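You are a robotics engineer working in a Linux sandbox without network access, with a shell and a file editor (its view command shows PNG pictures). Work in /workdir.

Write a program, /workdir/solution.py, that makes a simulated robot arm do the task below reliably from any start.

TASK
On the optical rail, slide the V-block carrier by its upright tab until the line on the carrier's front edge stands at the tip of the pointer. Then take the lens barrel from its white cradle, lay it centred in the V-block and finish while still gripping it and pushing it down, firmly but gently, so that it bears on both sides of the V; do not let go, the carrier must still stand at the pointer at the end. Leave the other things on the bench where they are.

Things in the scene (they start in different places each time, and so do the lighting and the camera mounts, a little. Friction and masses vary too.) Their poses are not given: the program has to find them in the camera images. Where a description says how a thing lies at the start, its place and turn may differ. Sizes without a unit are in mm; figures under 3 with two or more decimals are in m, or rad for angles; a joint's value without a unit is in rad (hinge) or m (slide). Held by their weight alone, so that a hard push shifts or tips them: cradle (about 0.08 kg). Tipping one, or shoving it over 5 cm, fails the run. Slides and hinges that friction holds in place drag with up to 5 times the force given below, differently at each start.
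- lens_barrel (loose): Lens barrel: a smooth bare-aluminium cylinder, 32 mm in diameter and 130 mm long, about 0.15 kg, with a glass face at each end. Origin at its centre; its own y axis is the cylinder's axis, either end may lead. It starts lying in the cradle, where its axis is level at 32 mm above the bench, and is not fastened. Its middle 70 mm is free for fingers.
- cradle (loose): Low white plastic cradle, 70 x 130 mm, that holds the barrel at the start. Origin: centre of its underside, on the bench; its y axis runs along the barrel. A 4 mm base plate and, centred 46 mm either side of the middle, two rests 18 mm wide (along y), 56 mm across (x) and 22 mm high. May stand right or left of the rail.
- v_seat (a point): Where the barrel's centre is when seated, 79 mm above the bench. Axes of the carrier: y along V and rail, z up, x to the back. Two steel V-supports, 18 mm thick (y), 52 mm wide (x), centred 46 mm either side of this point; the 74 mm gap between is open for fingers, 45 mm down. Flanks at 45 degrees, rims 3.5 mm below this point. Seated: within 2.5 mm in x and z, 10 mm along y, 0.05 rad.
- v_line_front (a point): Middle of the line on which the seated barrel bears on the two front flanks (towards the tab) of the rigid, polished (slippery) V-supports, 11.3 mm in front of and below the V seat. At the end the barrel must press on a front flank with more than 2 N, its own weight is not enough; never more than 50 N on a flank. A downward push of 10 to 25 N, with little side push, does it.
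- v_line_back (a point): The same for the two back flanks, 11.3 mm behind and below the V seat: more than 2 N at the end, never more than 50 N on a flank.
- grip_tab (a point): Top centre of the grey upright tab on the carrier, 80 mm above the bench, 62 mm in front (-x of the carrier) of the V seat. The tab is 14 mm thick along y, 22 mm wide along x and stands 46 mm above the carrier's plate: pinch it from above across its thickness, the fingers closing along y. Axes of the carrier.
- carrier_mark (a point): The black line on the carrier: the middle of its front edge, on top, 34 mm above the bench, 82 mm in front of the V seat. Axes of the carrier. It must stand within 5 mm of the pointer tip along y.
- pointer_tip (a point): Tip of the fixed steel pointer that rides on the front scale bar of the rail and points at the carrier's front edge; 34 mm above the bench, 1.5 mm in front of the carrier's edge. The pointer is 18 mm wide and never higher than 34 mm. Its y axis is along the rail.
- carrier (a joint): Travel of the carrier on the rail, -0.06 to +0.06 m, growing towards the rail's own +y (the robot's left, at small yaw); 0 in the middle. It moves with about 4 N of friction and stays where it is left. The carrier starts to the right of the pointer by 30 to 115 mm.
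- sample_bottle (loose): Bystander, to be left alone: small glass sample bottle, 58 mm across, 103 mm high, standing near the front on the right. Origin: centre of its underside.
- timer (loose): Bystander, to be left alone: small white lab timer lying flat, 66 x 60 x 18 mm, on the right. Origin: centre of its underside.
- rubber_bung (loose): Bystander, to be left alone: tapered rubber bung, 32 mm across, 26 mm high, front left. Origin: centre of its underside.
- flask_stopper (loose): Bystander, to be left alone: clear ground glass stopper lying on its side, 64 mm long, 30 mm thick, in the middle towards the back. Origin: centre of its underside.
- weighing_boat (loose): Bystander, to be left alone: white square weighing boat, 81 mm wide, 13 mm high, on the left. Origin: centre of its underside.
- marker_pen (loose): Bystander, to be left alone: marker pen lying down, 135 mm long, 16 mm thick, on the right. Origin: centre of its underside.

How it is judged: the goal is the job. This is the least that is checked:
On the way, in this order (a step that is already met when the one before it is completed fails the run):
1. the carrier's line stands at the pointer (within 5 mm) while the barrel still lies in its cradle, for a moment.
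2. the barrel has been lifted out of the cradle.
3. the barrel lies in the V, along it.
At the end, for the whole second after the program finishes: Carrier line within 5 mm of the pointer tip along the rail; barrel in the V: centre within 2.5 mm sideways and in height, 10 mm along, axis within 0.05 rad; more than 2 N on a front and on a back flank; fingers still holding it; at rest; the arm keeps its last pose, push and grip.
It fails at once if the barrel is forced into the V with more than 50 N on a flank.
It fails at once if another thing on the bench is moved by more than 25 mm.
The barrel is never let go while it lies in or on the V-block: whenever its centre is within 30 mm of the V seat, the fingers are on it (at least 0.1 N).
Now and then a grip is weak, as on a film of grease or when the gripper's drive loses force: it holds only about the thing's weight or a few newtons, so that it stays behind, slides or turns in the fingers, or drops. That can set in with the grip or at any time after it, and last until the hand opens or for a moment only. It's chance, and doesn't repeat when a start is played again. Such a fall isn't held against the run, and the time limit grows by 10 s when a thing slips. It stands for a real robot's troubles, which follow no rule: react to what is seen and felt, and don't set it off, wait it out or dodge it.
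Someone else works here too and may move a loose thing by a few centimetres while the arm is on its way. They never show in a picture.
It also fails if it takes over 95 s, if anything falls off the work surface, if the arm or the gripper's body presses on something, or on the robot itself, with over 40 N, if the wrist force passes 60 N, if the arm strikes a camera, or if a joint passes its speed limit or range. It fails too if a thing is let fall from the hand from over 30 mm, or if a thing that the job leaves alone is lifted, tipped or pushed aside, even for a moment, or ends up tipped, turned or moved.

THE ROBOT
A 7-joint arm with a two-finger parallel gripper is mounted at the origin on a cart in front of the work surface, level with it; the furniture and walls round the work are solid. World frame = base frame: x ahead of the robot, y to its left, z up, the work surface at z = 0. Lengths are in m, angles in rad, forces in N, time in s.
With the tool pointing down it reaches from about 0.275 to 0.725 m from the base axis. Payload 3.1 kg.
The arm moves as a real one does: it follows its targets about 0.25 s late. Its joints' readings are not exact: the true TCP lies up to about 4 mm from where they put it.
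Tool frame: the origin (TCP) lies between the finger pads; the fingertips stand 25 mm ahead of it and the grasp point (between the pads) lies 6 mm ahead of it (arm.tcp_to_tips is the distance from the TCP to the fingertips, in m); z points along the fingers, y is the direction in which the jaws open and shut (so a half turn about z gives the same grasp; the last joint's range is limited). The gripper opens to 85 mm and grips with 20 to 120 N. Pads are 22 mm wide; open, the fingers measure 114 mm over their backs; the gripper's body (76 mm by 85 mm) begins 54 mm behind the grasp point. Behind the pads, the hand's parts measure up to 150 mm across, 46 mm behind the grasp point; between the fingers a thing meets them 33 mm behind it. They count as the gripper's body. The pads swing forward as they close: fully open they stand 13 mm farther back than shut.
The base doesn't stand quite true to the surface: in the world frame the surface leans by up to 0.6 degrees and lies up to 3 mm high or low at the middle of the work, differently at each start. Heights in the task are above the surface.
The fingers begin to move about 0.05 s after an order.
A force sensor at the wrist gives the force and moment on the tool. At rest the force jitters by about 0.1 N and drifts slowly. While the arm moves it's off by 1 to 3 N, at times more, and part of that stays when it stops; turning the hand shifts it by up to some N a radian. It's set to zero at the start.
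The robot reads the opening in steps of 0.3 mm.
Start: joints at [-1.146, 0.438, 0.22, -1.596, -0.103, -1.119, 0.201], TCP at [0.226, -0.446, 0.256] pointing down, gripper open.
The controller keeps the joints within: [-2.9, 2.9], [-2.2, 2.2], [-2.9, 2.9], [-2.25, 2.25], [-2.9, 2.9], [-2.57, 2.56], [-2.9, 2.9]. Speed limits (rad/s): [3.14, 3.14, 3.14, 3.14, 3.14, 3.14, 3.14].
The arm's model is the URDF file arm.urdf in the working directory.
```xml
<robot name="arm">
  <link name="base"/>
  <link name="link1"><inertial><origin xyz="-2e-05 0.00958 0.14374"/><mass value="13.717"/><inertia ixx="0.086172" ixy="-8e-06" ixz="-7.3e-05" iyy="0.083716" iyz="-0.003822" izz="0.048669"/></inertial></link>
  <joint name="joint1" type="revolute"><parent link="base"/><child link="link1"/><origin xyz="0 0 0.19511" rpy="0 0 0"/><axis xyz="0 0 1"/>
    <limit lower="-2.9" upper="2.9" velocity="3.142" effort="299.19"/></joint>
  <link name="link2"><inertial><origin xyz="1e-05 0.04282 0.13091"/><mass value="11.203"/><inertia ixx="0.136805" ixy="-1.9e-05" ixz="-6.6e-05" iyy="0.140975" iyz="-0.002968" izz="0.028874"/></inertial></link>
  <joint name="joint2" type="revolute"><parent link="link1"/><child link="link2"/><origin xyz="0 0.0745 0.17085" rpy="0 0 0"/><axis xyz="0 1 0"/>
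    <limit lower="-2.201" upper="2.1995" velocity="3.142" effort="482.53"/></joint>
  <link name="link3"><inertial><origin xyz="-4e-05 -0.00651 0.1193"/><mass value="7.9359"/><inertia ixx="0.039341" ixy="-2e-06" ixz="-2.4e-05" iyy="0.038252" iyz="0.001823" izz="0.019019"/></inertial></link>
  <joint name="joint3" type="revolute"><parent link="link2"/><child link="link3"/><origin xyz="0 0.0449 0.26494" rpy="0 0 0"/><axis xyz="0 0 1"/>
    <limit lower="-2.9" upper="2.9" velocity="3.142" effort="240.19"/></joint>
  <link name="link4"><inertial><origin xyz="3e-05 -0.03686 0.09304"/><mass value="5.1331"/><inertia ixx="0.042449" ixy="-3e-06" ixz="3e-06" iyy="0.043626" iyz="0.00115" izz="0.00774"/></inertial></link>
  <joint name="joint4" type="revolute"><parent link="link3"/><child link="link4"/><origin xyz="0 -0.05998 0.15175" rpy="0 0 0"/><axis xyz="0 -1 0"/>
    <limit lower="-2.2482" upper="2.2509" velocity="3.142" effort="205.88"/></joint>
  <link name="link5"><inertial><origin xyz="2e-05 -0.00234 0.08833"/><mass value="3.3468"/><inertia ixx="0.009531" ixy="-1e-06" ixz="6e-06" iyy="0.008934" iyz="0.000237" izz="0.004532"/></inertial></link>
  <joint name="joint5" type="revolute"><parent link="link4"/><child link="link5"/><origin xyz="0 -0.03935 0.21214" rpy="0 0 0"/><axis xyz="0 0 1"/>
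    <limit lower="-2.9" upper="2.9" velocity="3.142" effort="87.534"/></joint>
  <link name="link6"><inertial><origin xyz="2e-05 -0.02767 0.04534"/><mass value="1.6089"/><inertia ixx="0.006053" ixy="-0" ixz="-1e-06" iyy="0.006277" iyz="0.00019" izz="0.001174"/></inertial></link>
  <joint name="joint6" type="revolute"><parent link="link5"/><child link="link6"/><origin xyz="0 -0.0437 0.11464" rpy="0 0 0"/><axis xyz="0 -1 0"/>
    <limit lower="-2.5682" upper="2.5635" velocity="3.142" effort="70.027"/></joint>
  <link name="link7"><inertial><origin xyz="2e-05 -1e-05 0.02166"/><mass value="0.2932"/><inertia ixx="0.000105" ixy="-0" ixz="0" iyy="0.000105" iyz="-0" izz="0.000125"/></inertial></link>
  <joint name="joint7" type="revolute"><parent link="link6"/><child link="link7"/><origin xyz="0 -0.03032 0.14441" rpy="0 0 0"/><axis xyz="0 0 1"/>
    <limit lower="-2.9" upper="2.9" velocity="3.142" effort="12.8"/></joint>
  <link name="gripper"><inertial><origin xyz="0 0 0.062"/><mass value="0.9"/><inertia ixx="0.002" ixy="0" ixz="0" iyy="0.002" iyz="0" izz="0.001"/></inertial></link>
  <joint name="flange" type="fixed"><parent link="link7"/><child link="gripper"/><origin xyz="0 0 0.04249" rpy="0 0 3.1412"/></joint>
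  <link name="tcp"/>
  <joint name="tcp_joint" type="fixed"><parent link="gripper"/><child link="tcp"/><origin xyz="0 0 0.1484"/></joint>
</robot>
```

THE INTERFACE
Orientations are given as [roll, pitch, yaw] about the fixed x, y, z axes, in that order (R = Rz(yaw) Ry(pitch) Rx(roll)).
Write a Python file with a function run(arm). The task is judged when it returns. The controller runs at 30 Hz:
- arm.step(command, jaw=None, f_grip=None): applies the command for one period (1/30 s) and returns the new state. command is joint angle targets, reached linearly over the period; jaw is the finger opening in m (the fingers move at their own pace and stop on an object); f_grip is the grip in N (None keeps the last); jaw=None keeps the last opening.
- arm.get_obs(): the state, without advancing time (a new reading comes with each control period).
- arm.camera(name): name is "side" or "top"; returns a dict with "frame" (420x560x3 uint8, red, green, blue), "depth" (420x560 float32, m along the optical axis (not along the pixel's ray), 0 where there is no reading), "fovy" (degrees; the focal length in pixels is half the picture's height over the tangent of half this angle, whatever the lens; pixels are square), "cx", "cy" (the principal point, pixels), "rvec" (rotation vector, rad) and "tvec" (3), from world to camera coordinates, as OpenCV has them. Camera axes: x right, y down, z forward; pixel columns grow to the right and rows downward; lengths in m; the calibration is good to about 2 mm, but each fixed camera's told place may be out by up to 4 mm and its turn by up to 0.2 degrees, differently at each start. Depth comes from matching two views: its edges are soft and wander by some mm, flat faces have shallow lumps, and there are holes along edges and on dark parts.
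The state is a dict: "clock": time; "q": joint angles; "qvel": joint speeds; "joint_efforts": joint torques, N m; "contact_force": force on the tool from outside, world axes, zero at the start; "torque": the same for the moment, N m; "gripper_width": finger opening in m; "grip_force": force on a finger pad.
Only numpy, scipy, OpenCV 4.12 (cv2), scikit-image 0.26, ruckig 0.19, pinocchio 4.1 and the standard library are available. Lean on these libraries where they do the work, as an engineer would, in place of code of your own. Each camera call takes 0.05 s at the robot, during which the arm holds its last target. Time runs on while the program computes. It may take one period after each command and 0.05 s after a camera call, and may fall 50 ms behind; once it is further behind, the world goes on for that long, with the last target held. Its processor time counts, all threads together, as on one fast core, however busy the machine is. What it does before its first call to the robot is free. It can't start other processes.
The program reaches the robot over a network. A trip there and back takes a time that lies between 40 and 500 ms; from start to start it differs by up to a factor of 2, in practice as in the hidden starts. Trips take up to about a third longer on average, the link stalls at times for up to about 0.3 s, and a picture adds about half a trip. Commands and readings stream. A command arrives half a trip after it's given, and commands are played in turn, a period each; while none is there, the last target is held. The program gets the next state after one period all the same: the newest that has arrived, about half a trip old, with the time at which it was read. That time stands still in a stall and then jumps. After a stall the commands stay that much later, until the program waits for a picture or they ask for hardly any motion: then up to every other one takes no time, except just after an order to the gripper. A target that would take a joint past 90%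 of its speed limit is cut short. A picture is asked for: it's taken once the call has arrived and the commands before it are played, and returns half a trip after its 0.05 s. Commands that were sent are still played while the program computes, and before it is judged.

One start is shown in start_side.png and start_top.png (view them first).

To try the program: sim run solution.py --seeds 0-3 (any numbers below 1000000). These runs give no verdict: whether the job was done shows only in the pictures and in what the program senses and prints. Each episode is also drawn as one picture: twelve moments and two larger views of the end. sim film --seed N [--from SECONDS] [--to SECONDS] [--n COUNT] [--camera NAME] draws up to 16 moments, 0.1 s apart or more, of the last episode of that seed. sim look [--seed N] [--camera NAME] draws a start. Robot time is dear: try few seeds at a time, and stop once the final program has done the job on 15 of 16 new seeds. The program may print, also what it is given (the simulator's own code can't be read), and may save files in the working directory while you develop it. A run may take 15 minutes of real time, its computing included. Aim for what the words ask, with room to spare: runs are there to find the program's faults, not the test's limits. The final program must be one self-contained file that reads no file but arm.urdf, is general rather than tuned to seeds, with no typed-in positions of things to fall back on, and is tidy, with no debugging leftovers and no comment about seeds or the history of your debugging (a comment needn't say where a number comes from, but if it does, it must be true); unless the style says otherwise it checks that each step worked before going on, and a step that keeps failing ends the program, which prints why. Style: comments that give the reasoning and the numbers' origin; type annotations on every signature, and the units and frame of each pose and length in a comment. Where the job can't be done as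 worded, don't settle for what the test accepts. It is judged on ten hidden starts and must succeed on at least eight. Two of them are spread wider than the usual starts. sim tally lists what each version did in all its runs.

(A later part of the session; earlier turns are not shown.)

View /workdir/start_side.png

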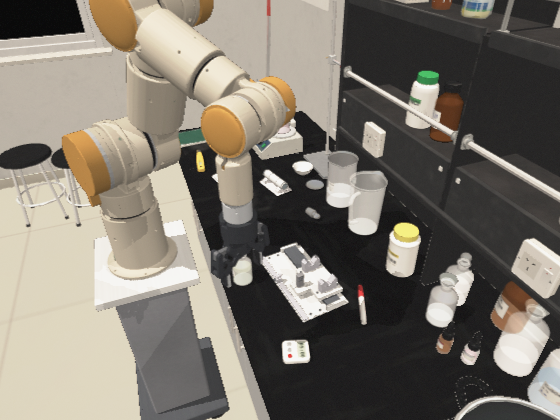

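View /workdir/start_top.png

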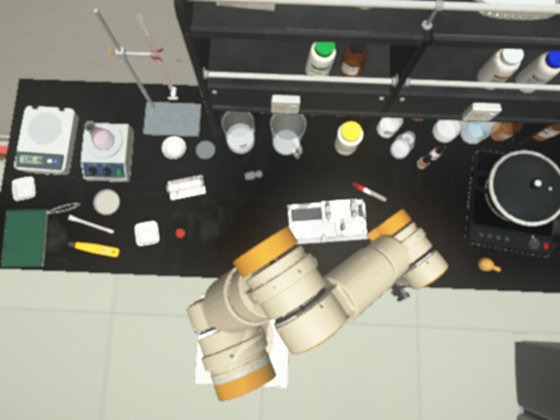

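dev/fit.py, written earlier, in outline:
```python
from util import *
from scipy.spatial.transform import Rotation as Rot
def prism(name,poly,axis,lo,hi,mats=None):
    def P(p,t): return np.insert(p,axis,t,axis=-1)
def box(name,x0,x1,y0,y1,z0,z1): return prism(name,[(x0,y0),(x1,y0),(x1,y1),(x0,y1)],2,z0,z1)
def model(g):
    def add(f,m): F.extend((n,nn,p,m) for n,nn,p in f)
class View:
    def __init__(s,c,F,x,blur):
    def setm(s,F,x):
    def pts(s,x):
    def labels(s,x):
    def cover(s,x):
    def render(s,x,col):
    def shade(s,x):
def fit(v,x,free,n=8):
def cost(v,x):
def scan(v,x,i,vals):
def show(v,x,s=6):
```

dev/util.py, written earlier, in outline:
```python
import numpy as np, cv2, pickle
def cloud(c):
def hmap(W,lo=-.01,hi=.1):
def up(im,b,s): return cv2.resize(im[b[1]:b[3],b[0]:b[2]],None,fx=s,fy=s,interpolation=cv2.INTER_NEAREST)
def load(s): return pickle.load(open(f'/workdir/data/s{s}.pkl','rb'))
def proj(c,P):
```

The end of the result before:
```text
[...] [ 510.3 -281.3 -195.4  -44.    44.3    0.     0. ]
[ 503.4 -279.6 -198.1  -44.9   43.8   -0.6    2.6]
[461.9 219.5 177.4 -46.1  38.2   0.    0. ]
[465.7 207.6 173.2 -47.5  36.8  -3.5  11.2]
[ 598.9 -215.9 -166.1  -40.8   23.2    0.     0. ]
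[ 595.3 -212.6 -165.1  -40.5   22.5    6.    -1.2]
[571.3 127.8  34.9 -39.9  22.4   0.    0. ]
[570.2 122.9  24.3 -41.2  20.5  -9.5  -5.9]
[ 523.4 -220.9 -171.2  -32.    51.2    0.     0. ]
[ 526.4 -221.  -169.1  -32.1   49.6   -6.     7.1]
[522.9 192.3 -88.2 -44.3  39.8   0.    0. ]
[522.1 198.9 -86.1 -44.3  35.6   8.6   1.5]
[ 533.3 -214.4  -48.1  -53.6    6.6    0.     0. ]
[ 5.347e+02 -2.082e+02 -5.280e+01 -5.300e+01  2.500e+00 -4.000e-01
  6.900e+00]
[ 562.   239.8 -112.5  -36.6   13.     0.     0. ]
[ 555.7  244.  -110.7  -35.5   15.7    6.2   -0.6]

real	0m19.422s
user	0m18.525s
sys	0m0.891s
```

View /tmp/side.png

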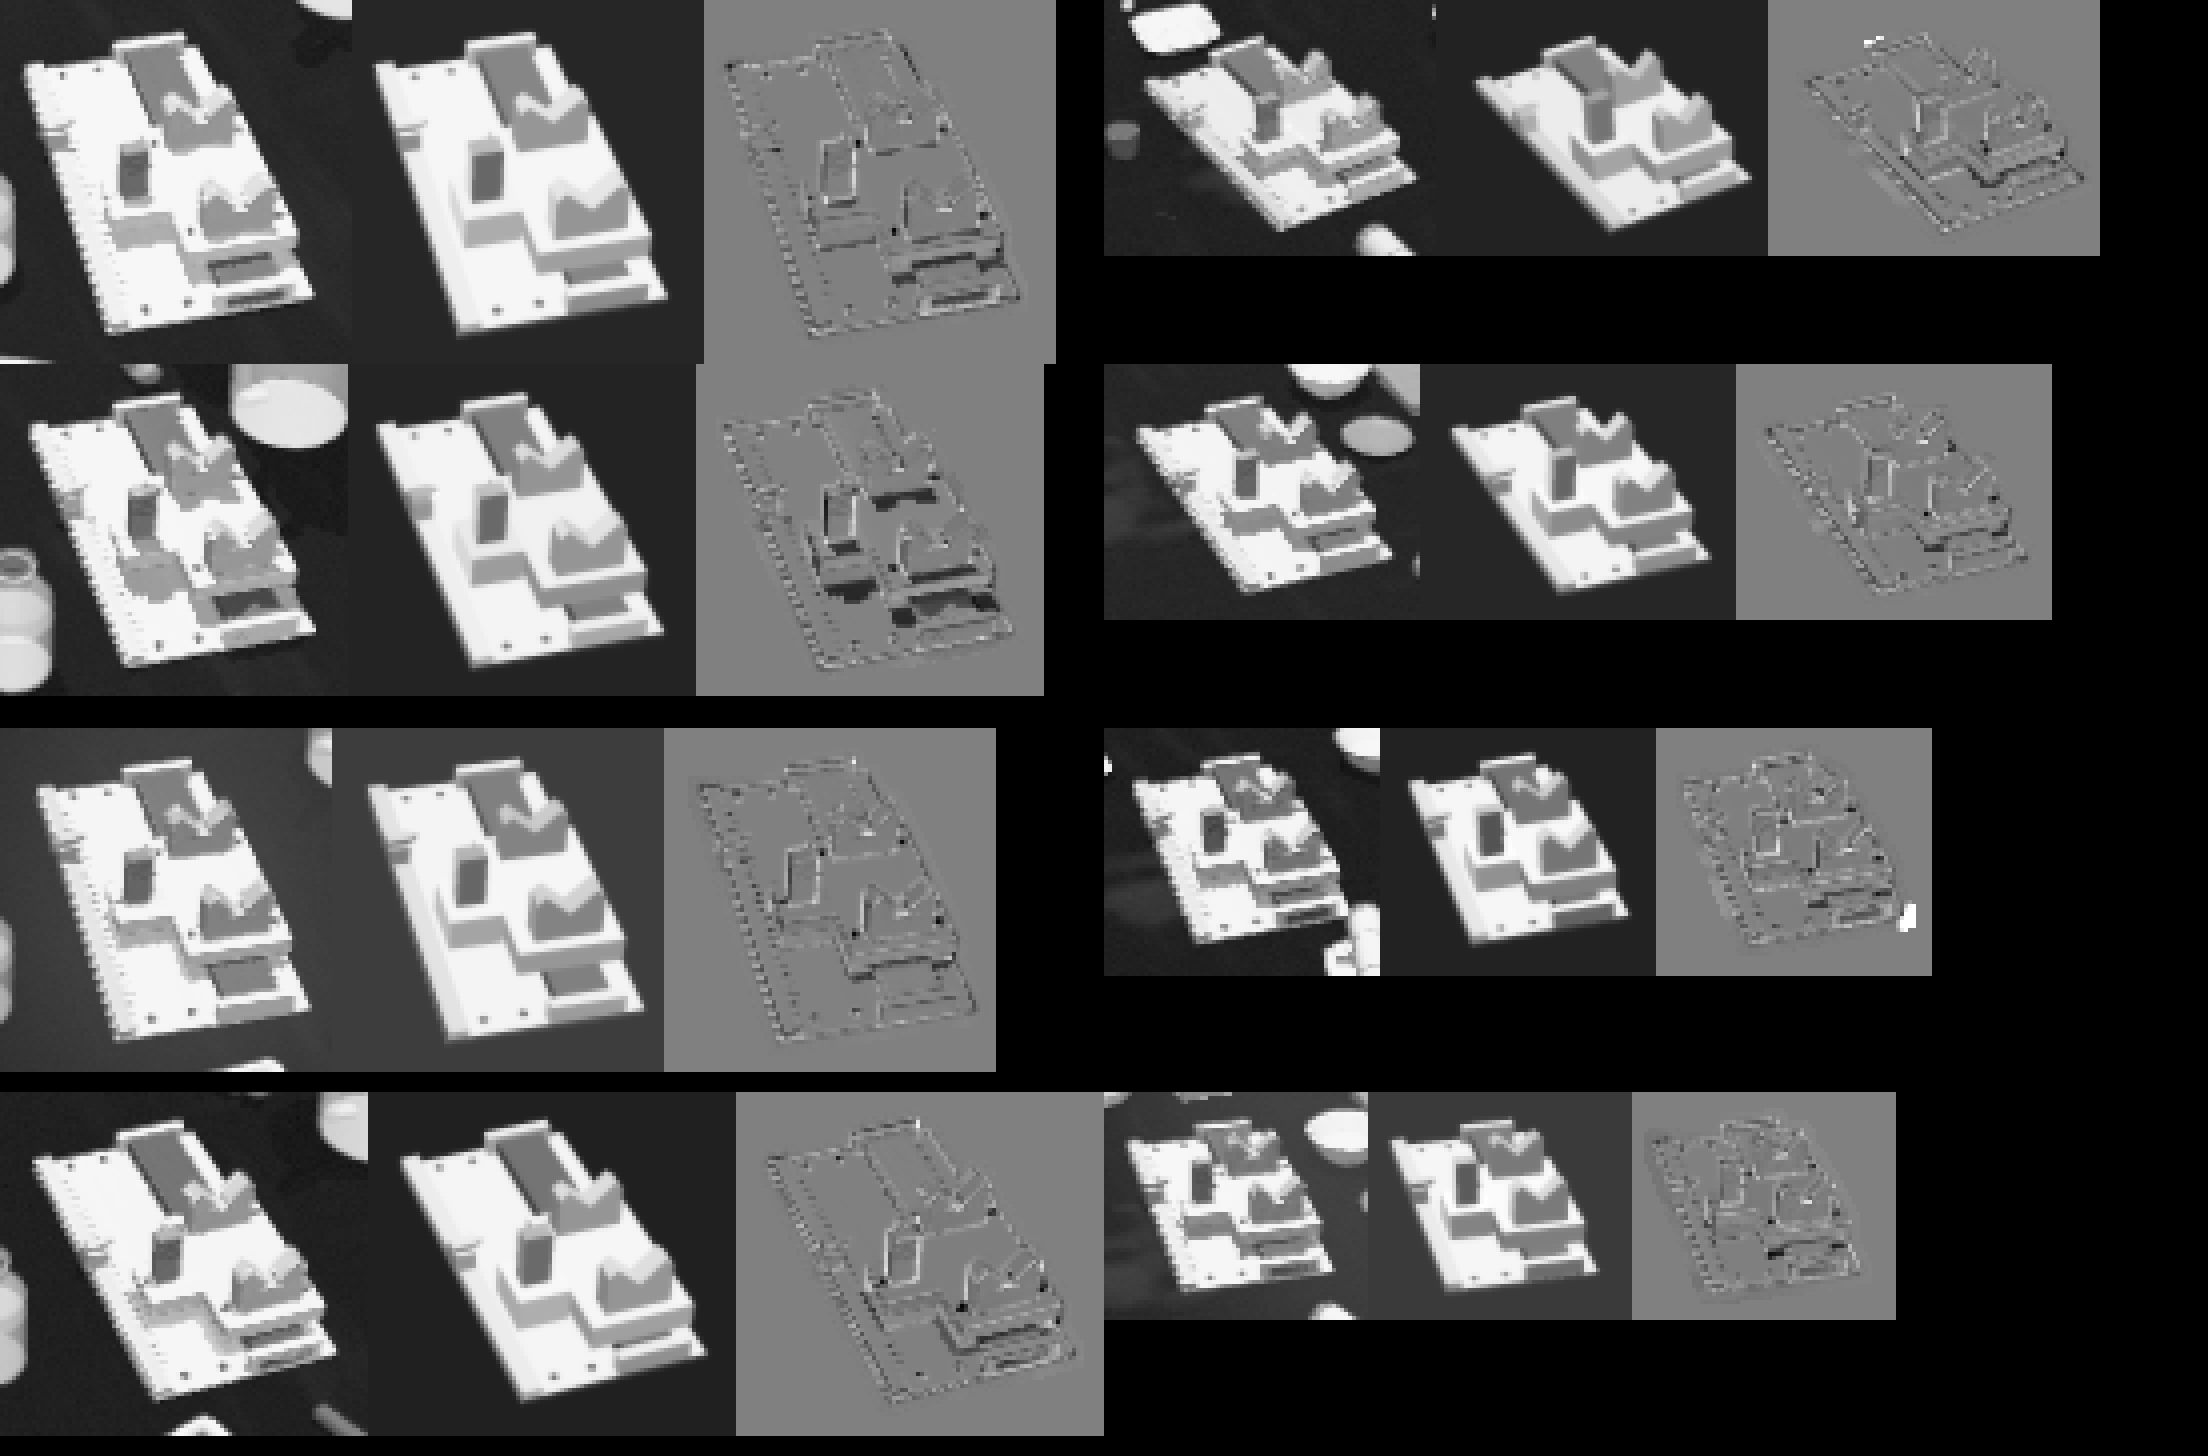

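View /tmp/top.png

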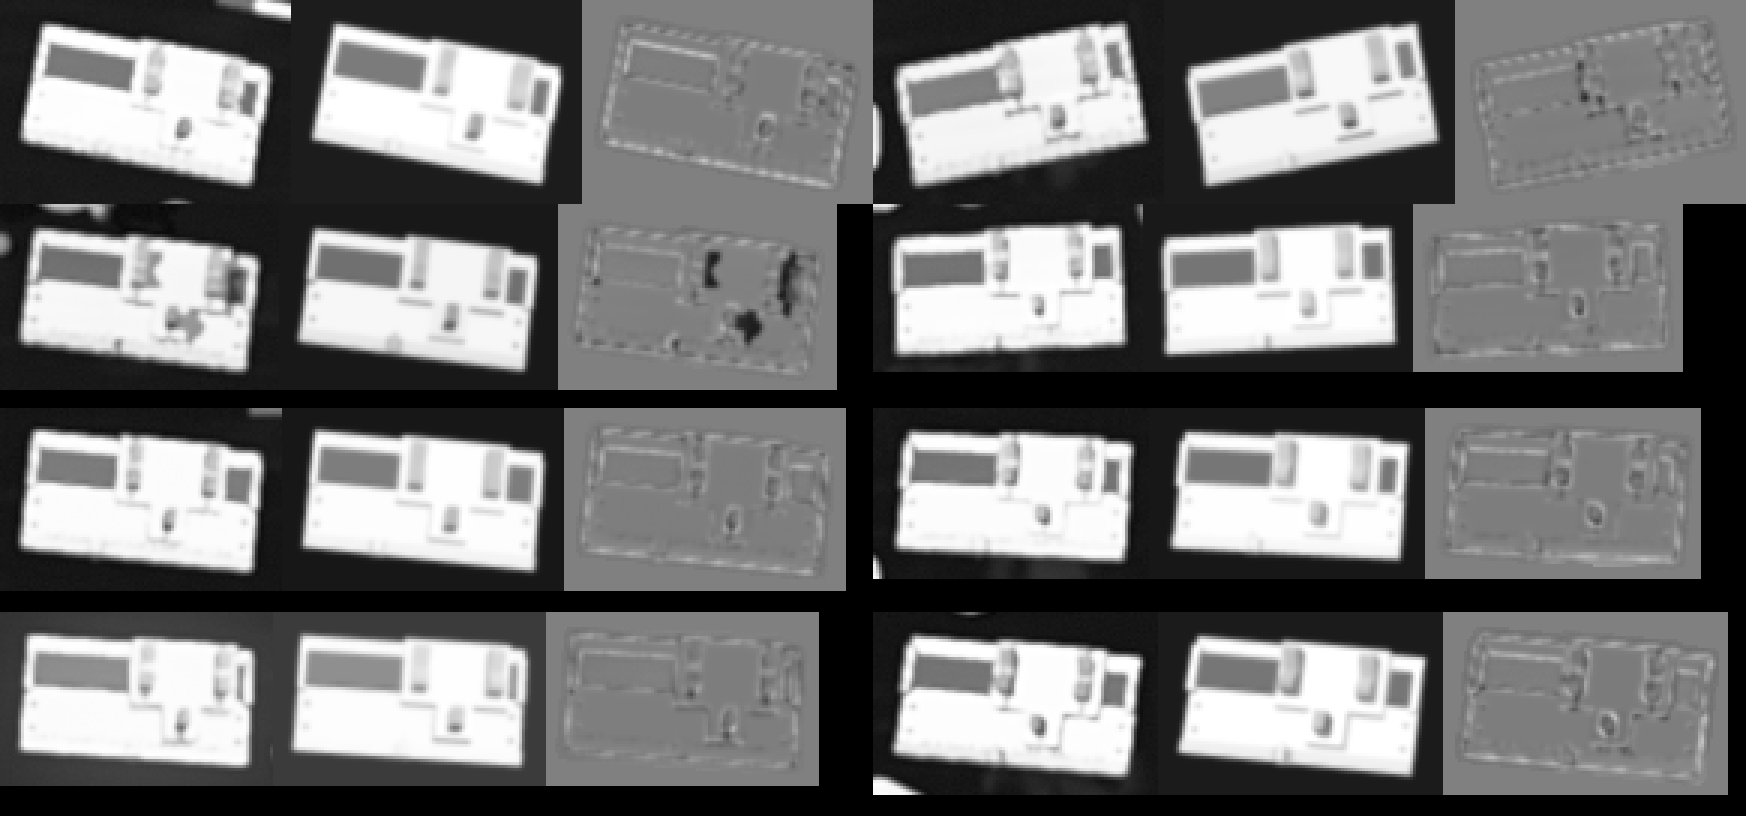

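```bash
cd /workdir/dev; cat > z.py <<'E'
from fit import *
g,X=pickle.load(open('cal.pkl','rb'));T=[];F=model(g)
for s in range(8):
    d=load(s);x=X[2*s+1];c=d['side'][0]
    R=Rot.from_euler('xyz',[x[5],x[6],x[2]]).as_matrix()
    u,v=proj(c,R@[-.097,x[4],.025]+[x[0],x[1],0]).round().astype(int);b=(u-11,v-10,u+11,v+10)
    im=up(c['frame'][...,::-1],b,22).copy();im2=im.copy()
    w=View(c,F,x,.4)
    for k,p in zip(w.keys,np.split(w.pts(x),w.cut)):
        if k[0] in('post','tip'): cv2.polylines(im2,[((p-b[:2]+.5)*22).astype(np.int32)],True,(0,0,255))
    T+=[im,im2]
cv2.imwrite('/tmp/a.png',tile(T,4))
cv2.imwrite('/tmp/side.png',np.hstack([np.clip(128+4*(d[n][0]['frame'].astype(int)-d[n][1]['frame']),0,255).astype(np.uint8) for n in('side','top')]))
E
python z.py
```

View /tmp/a.png

View /tmp/side.png

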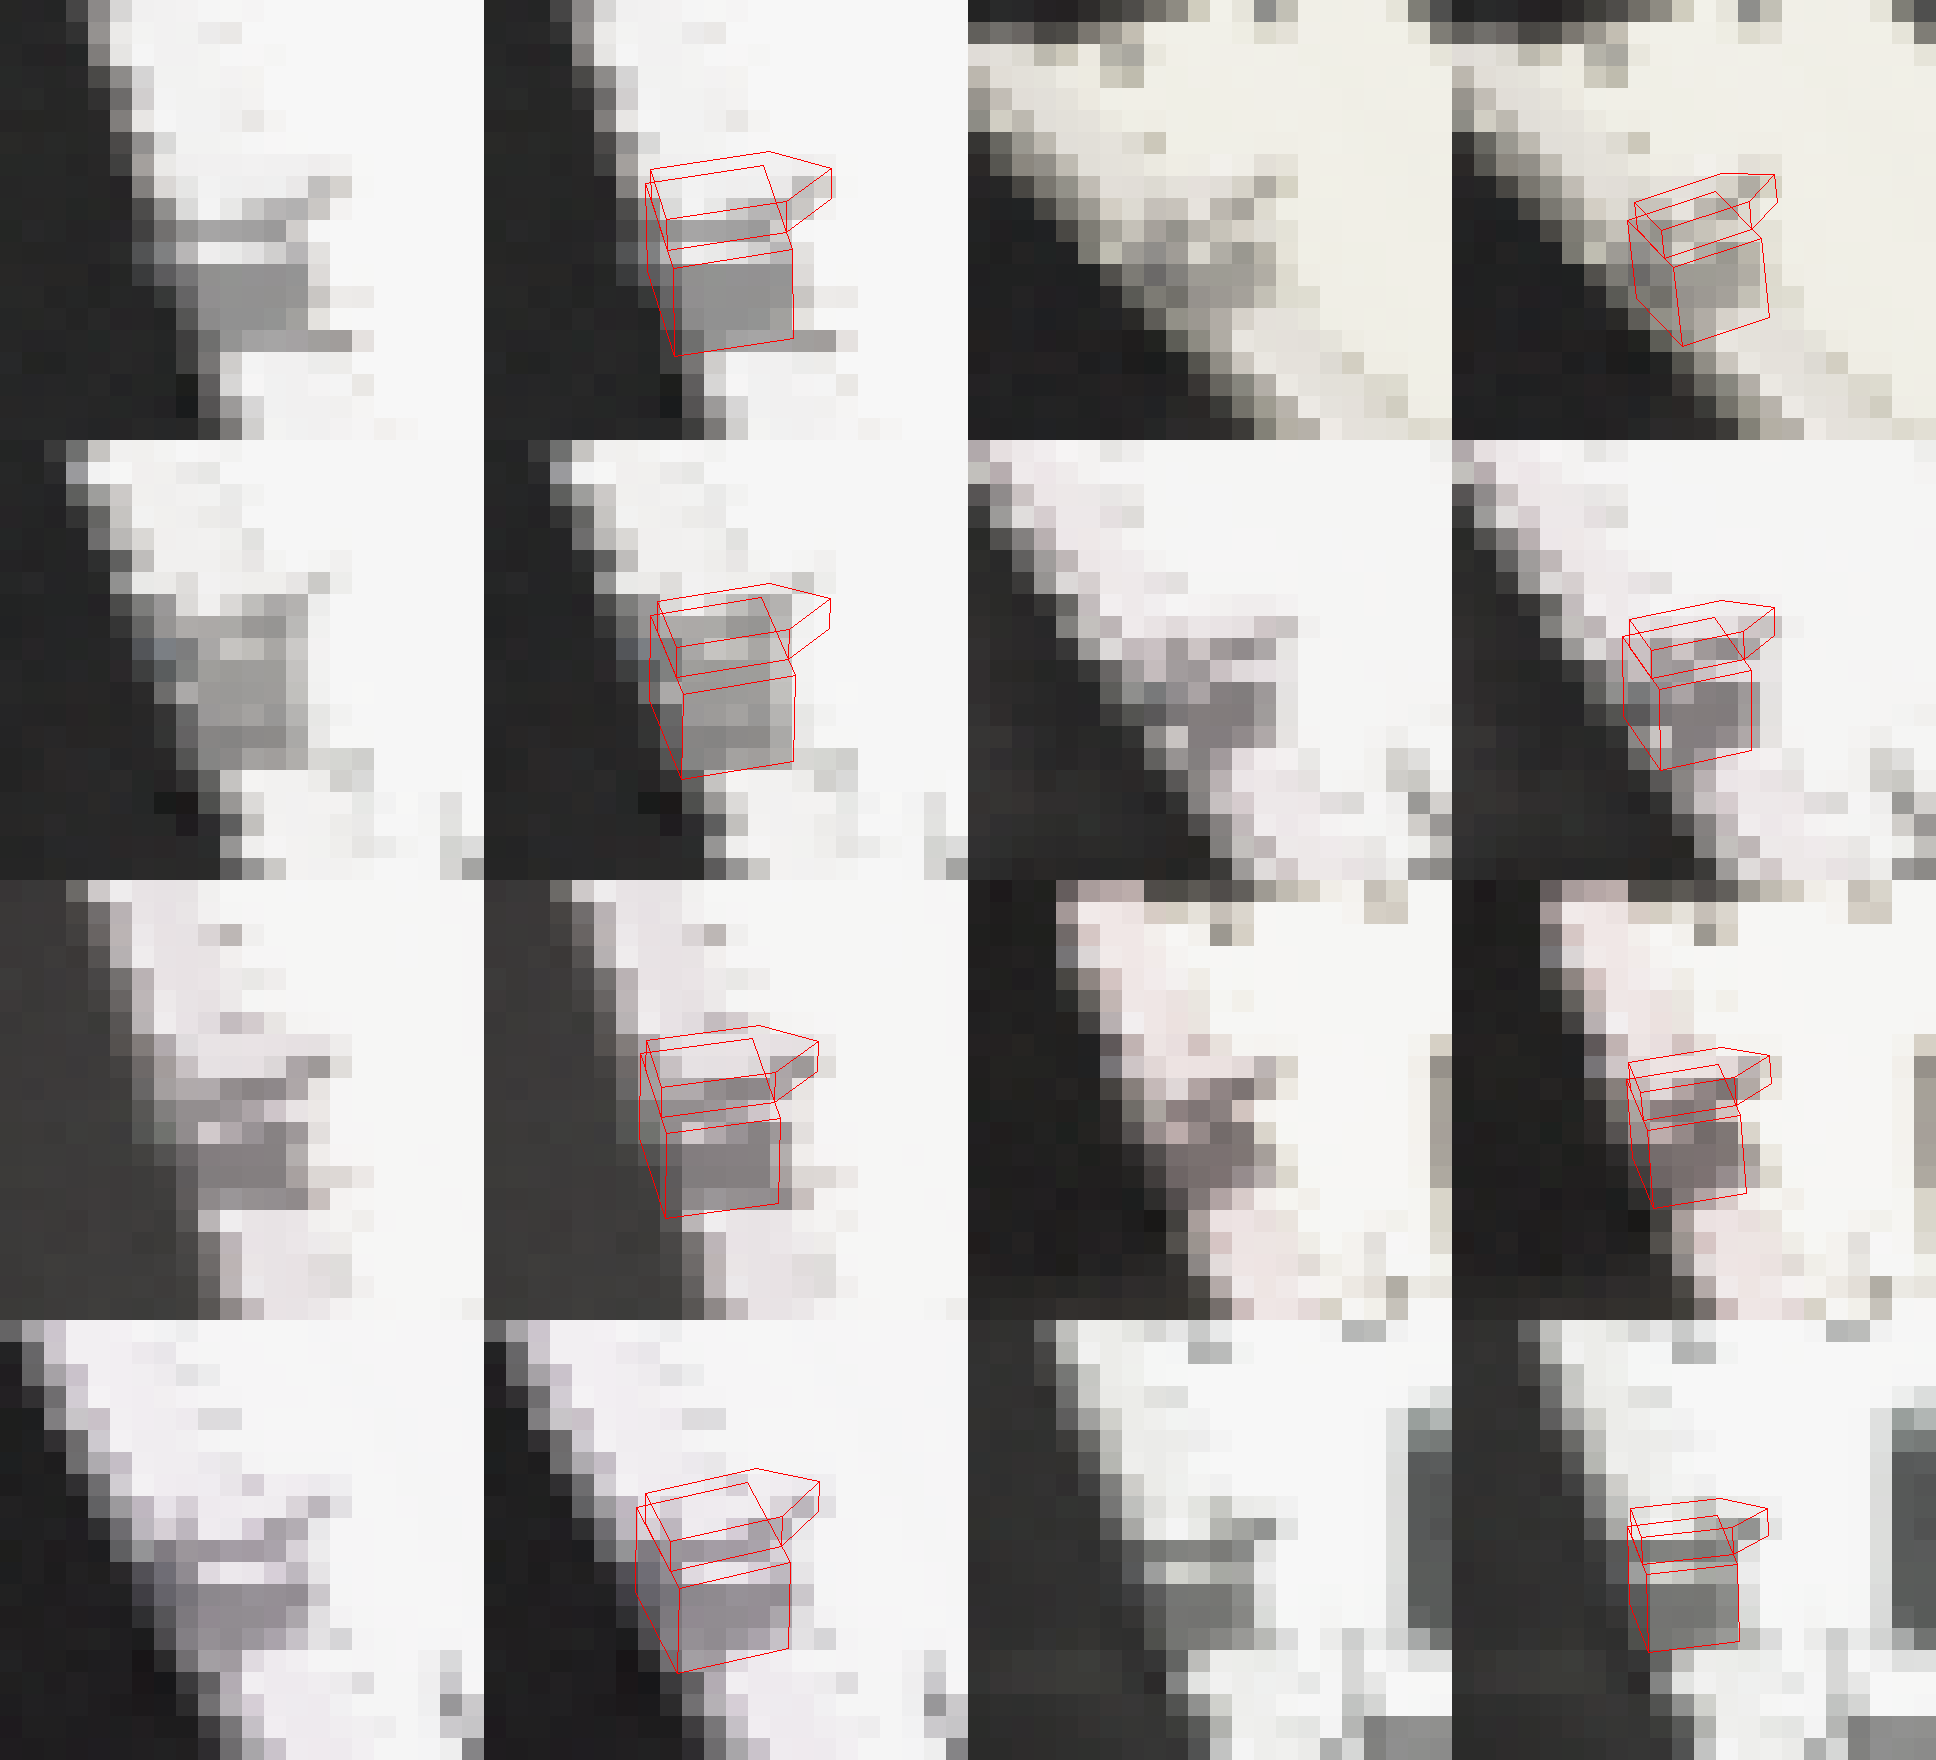

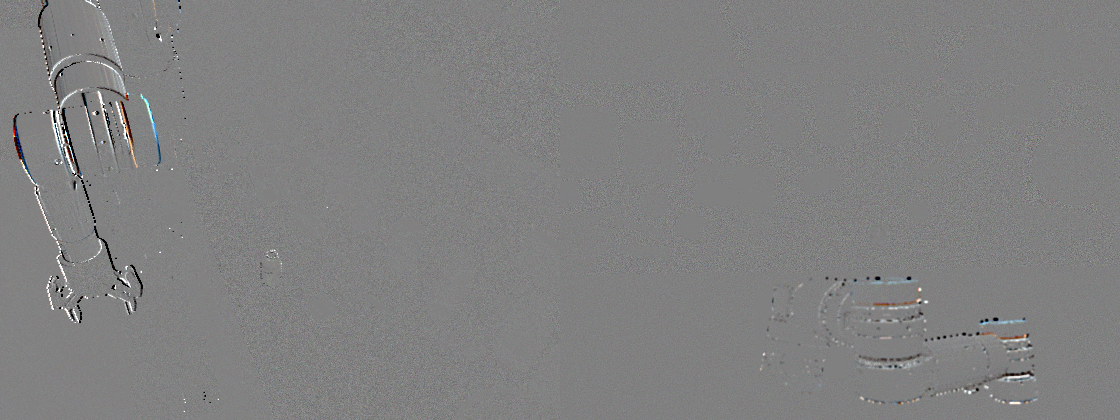

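```bash
cd /workdir/dev; python -c "
from util import *
np.set_printoptions(precision=4,suppress=True,linewidth=160)
d=load(7)
for q,o in d['log'][::2]: print(round(o['clock'],3),round(q[0],4),(o['q']-q),o['contact_force'].round(2),o['torque'].round(3))
T=[]
for s in (2,4,5,7):
  d=load(s)
  for n in('top','side'):
    W=cloud(d[n][0]).reshape(-1,3);W=W[np.isfinite(W[:,0])]
    i=((1.0-W[:,0])/.005).astype(int);j=((.7-W[:,1])/.005).astype(int);m=(i>=0)&(i<180)&(j>=0)&(j<280)
    H=np.full((180,280),-1.);np.maximum.at(H,(i[m],j[m]),W[m,2]);H[H==-1]=np.nan
    im=hmap(np.dstack([H]*3),0,.25);im[::20]//=2;im[:,::20]//=2;T.append(cv2.resize(im,None,fx=3,fy=3,interpolation=0))
cv2.imwrite('/tmp/a.png',np.vstack([np.hstack(T[i:i+2]) for i in range(0,8,2)]))
"
```

View /tmp/a.png

```text
0.0 -1.1457 [0.0002 0.     0.     0.     0.     0.     0.    ] [0. 0. 0.] [-0.007  0.005  0.012]
0.067 -1.1507 [ 0.0049 -0.0001 -0.0002  0.0001 -0.0001 -0.      0.    ] [-0.35 -0.19  0.59] [-0.021  0.042  0.004]
0.142 -1.1669 [ 0.0215 -0.      0.      0.      0.      0.     -0.    ] [ 0.07  0.09 -0.02] [ 0.004 -0.003 -0.001]
0.2 -1.1979 [ 0.0522 -0.0001 -0.0002  0.0001 -0.0001 -0.      0.    ] [-0.45 -0.43  0.33] [-0.013  0.031 -0.01 ]
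0.267 -1.2441 [ 0.0979 -0.0001  0.0004 -0.      0.0001  0.      0.    ] [0.39 0.67 0.06] [ 0.041 -0.047 -0.007]
0.342 -1.3036 [ 0.149  -0.0003  0.0006  0.0001  0.0002  0.0001 -0.    ] [ 1.64  0.28 -0.17] [ 0.041 -0.079  0.001]
0.408 -1.3731 [ 0.1995 -0.0002  0.0007  0.      0.0002  0.0001 -0.    ] [1.97 0.97 0.06] [ 0.027 -0.1   -0.004]
0.475 -1.4477 [ 0.2441 -0.0002  0.0007  0.0001  0.0002  0.0001 -0.    ] [ 0.4   1.13 -0.42] [ 0.028 -0.09  -0.007]
0.533 -1.5224 [ 0.283  -0.0002  0.0007  0.0001  0.0002  0.0001 -0.    ] [ 1.67 -0.5   0.01] [ 0.017 -0.105  0.006]
0.6 -1.5919 [ 0.3012 -0.0001  0.0006  0.0002  0.0001  0.0001 -0.    ] [ 0.25 -0.97 -0.99] [-0.005 -0.08  -0.011]
0.675 -1.6514 [ 0.2942  0.      0.0002  0.0002 -0.      0.0001  0.    ] [-0.65 -0.27 -1.74] [-0.03  -0.029 -0.003]
0.742 -1.6976 [ 0.2767  0.0001  0.0002  0.0002 -0.      0.0002  0.    ] [-0.99 -1.32 -0.67] [-0.064 -0.042 -0.009]
0.8 -1.7285 [ 0.2499  0.0001 -0.0002  0.0002 -0.0001  0.0001  0.    ] [-1.02 -1.92 -2.2 ] [-0.077  0.034  0.002]
0.875 -1.7448 [ 0.1944  0.0002 -0.0004  0.0002 -0.0002  0.0001  0.    ] [-0.85 -0.85 -1.26] [-0.061  0.064 -0.011]
0.933 -1.7498 [ 0.1488  0.0002 -0.0007  0.0002 -0.0003  0.      0.    ] [-1.39 -2.89  0.42] [-0.058  0.109  0.007]
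1.008 -1.75 [ 0.0951  0.0002 -0.0009  0.0001 -0.0003 -0.      0.    ] [-2.2  -3.58 -0.06] [-0.048  0.131 -0.004]
1.067 -1.75 [ 0.0632  0.0001 -0.0009  0.0001 -0.0003 -0.0001  0.    ] [-1.98 -2.45  0.05] [-0.042  0.146 -0.003]
1.142 -1.75 [ 0.0354  0.0001 -0.0008  0.0001 -0.0002 -0.0001  0.    ] [-0.71 -1.21 -0.28] [-0.022  0.112 -0.002]
1.208 -1.75 [ 0.0208  0.     -0.0006  0.0001 -0.0002 -0.0001  0.    ] [ 0.06 -1.76 -0.19] [-0.039  0.083  0.004]
1.267 -1.75 [ 0.0136 -0.     -0.0004  0.     -0.0001 -0.      0.    ] [-0.16 -1.37  0.19] [-0.045  0.046 -0.005]
1.275 -1.75 [ 0.0129 -0.     -0.0004  0.     -0.0001 -0.     -0.    ] [-0.06 -1.3   0.13] [-0.039  0.042 -0.009]
1.275 -1.75 [ 0.0129 -0.     -0.0004  0.     -0.0001 -0.     -0.    ] [-0.06 -1.3   0.13] [-0.039  0.042 -0.009]
```

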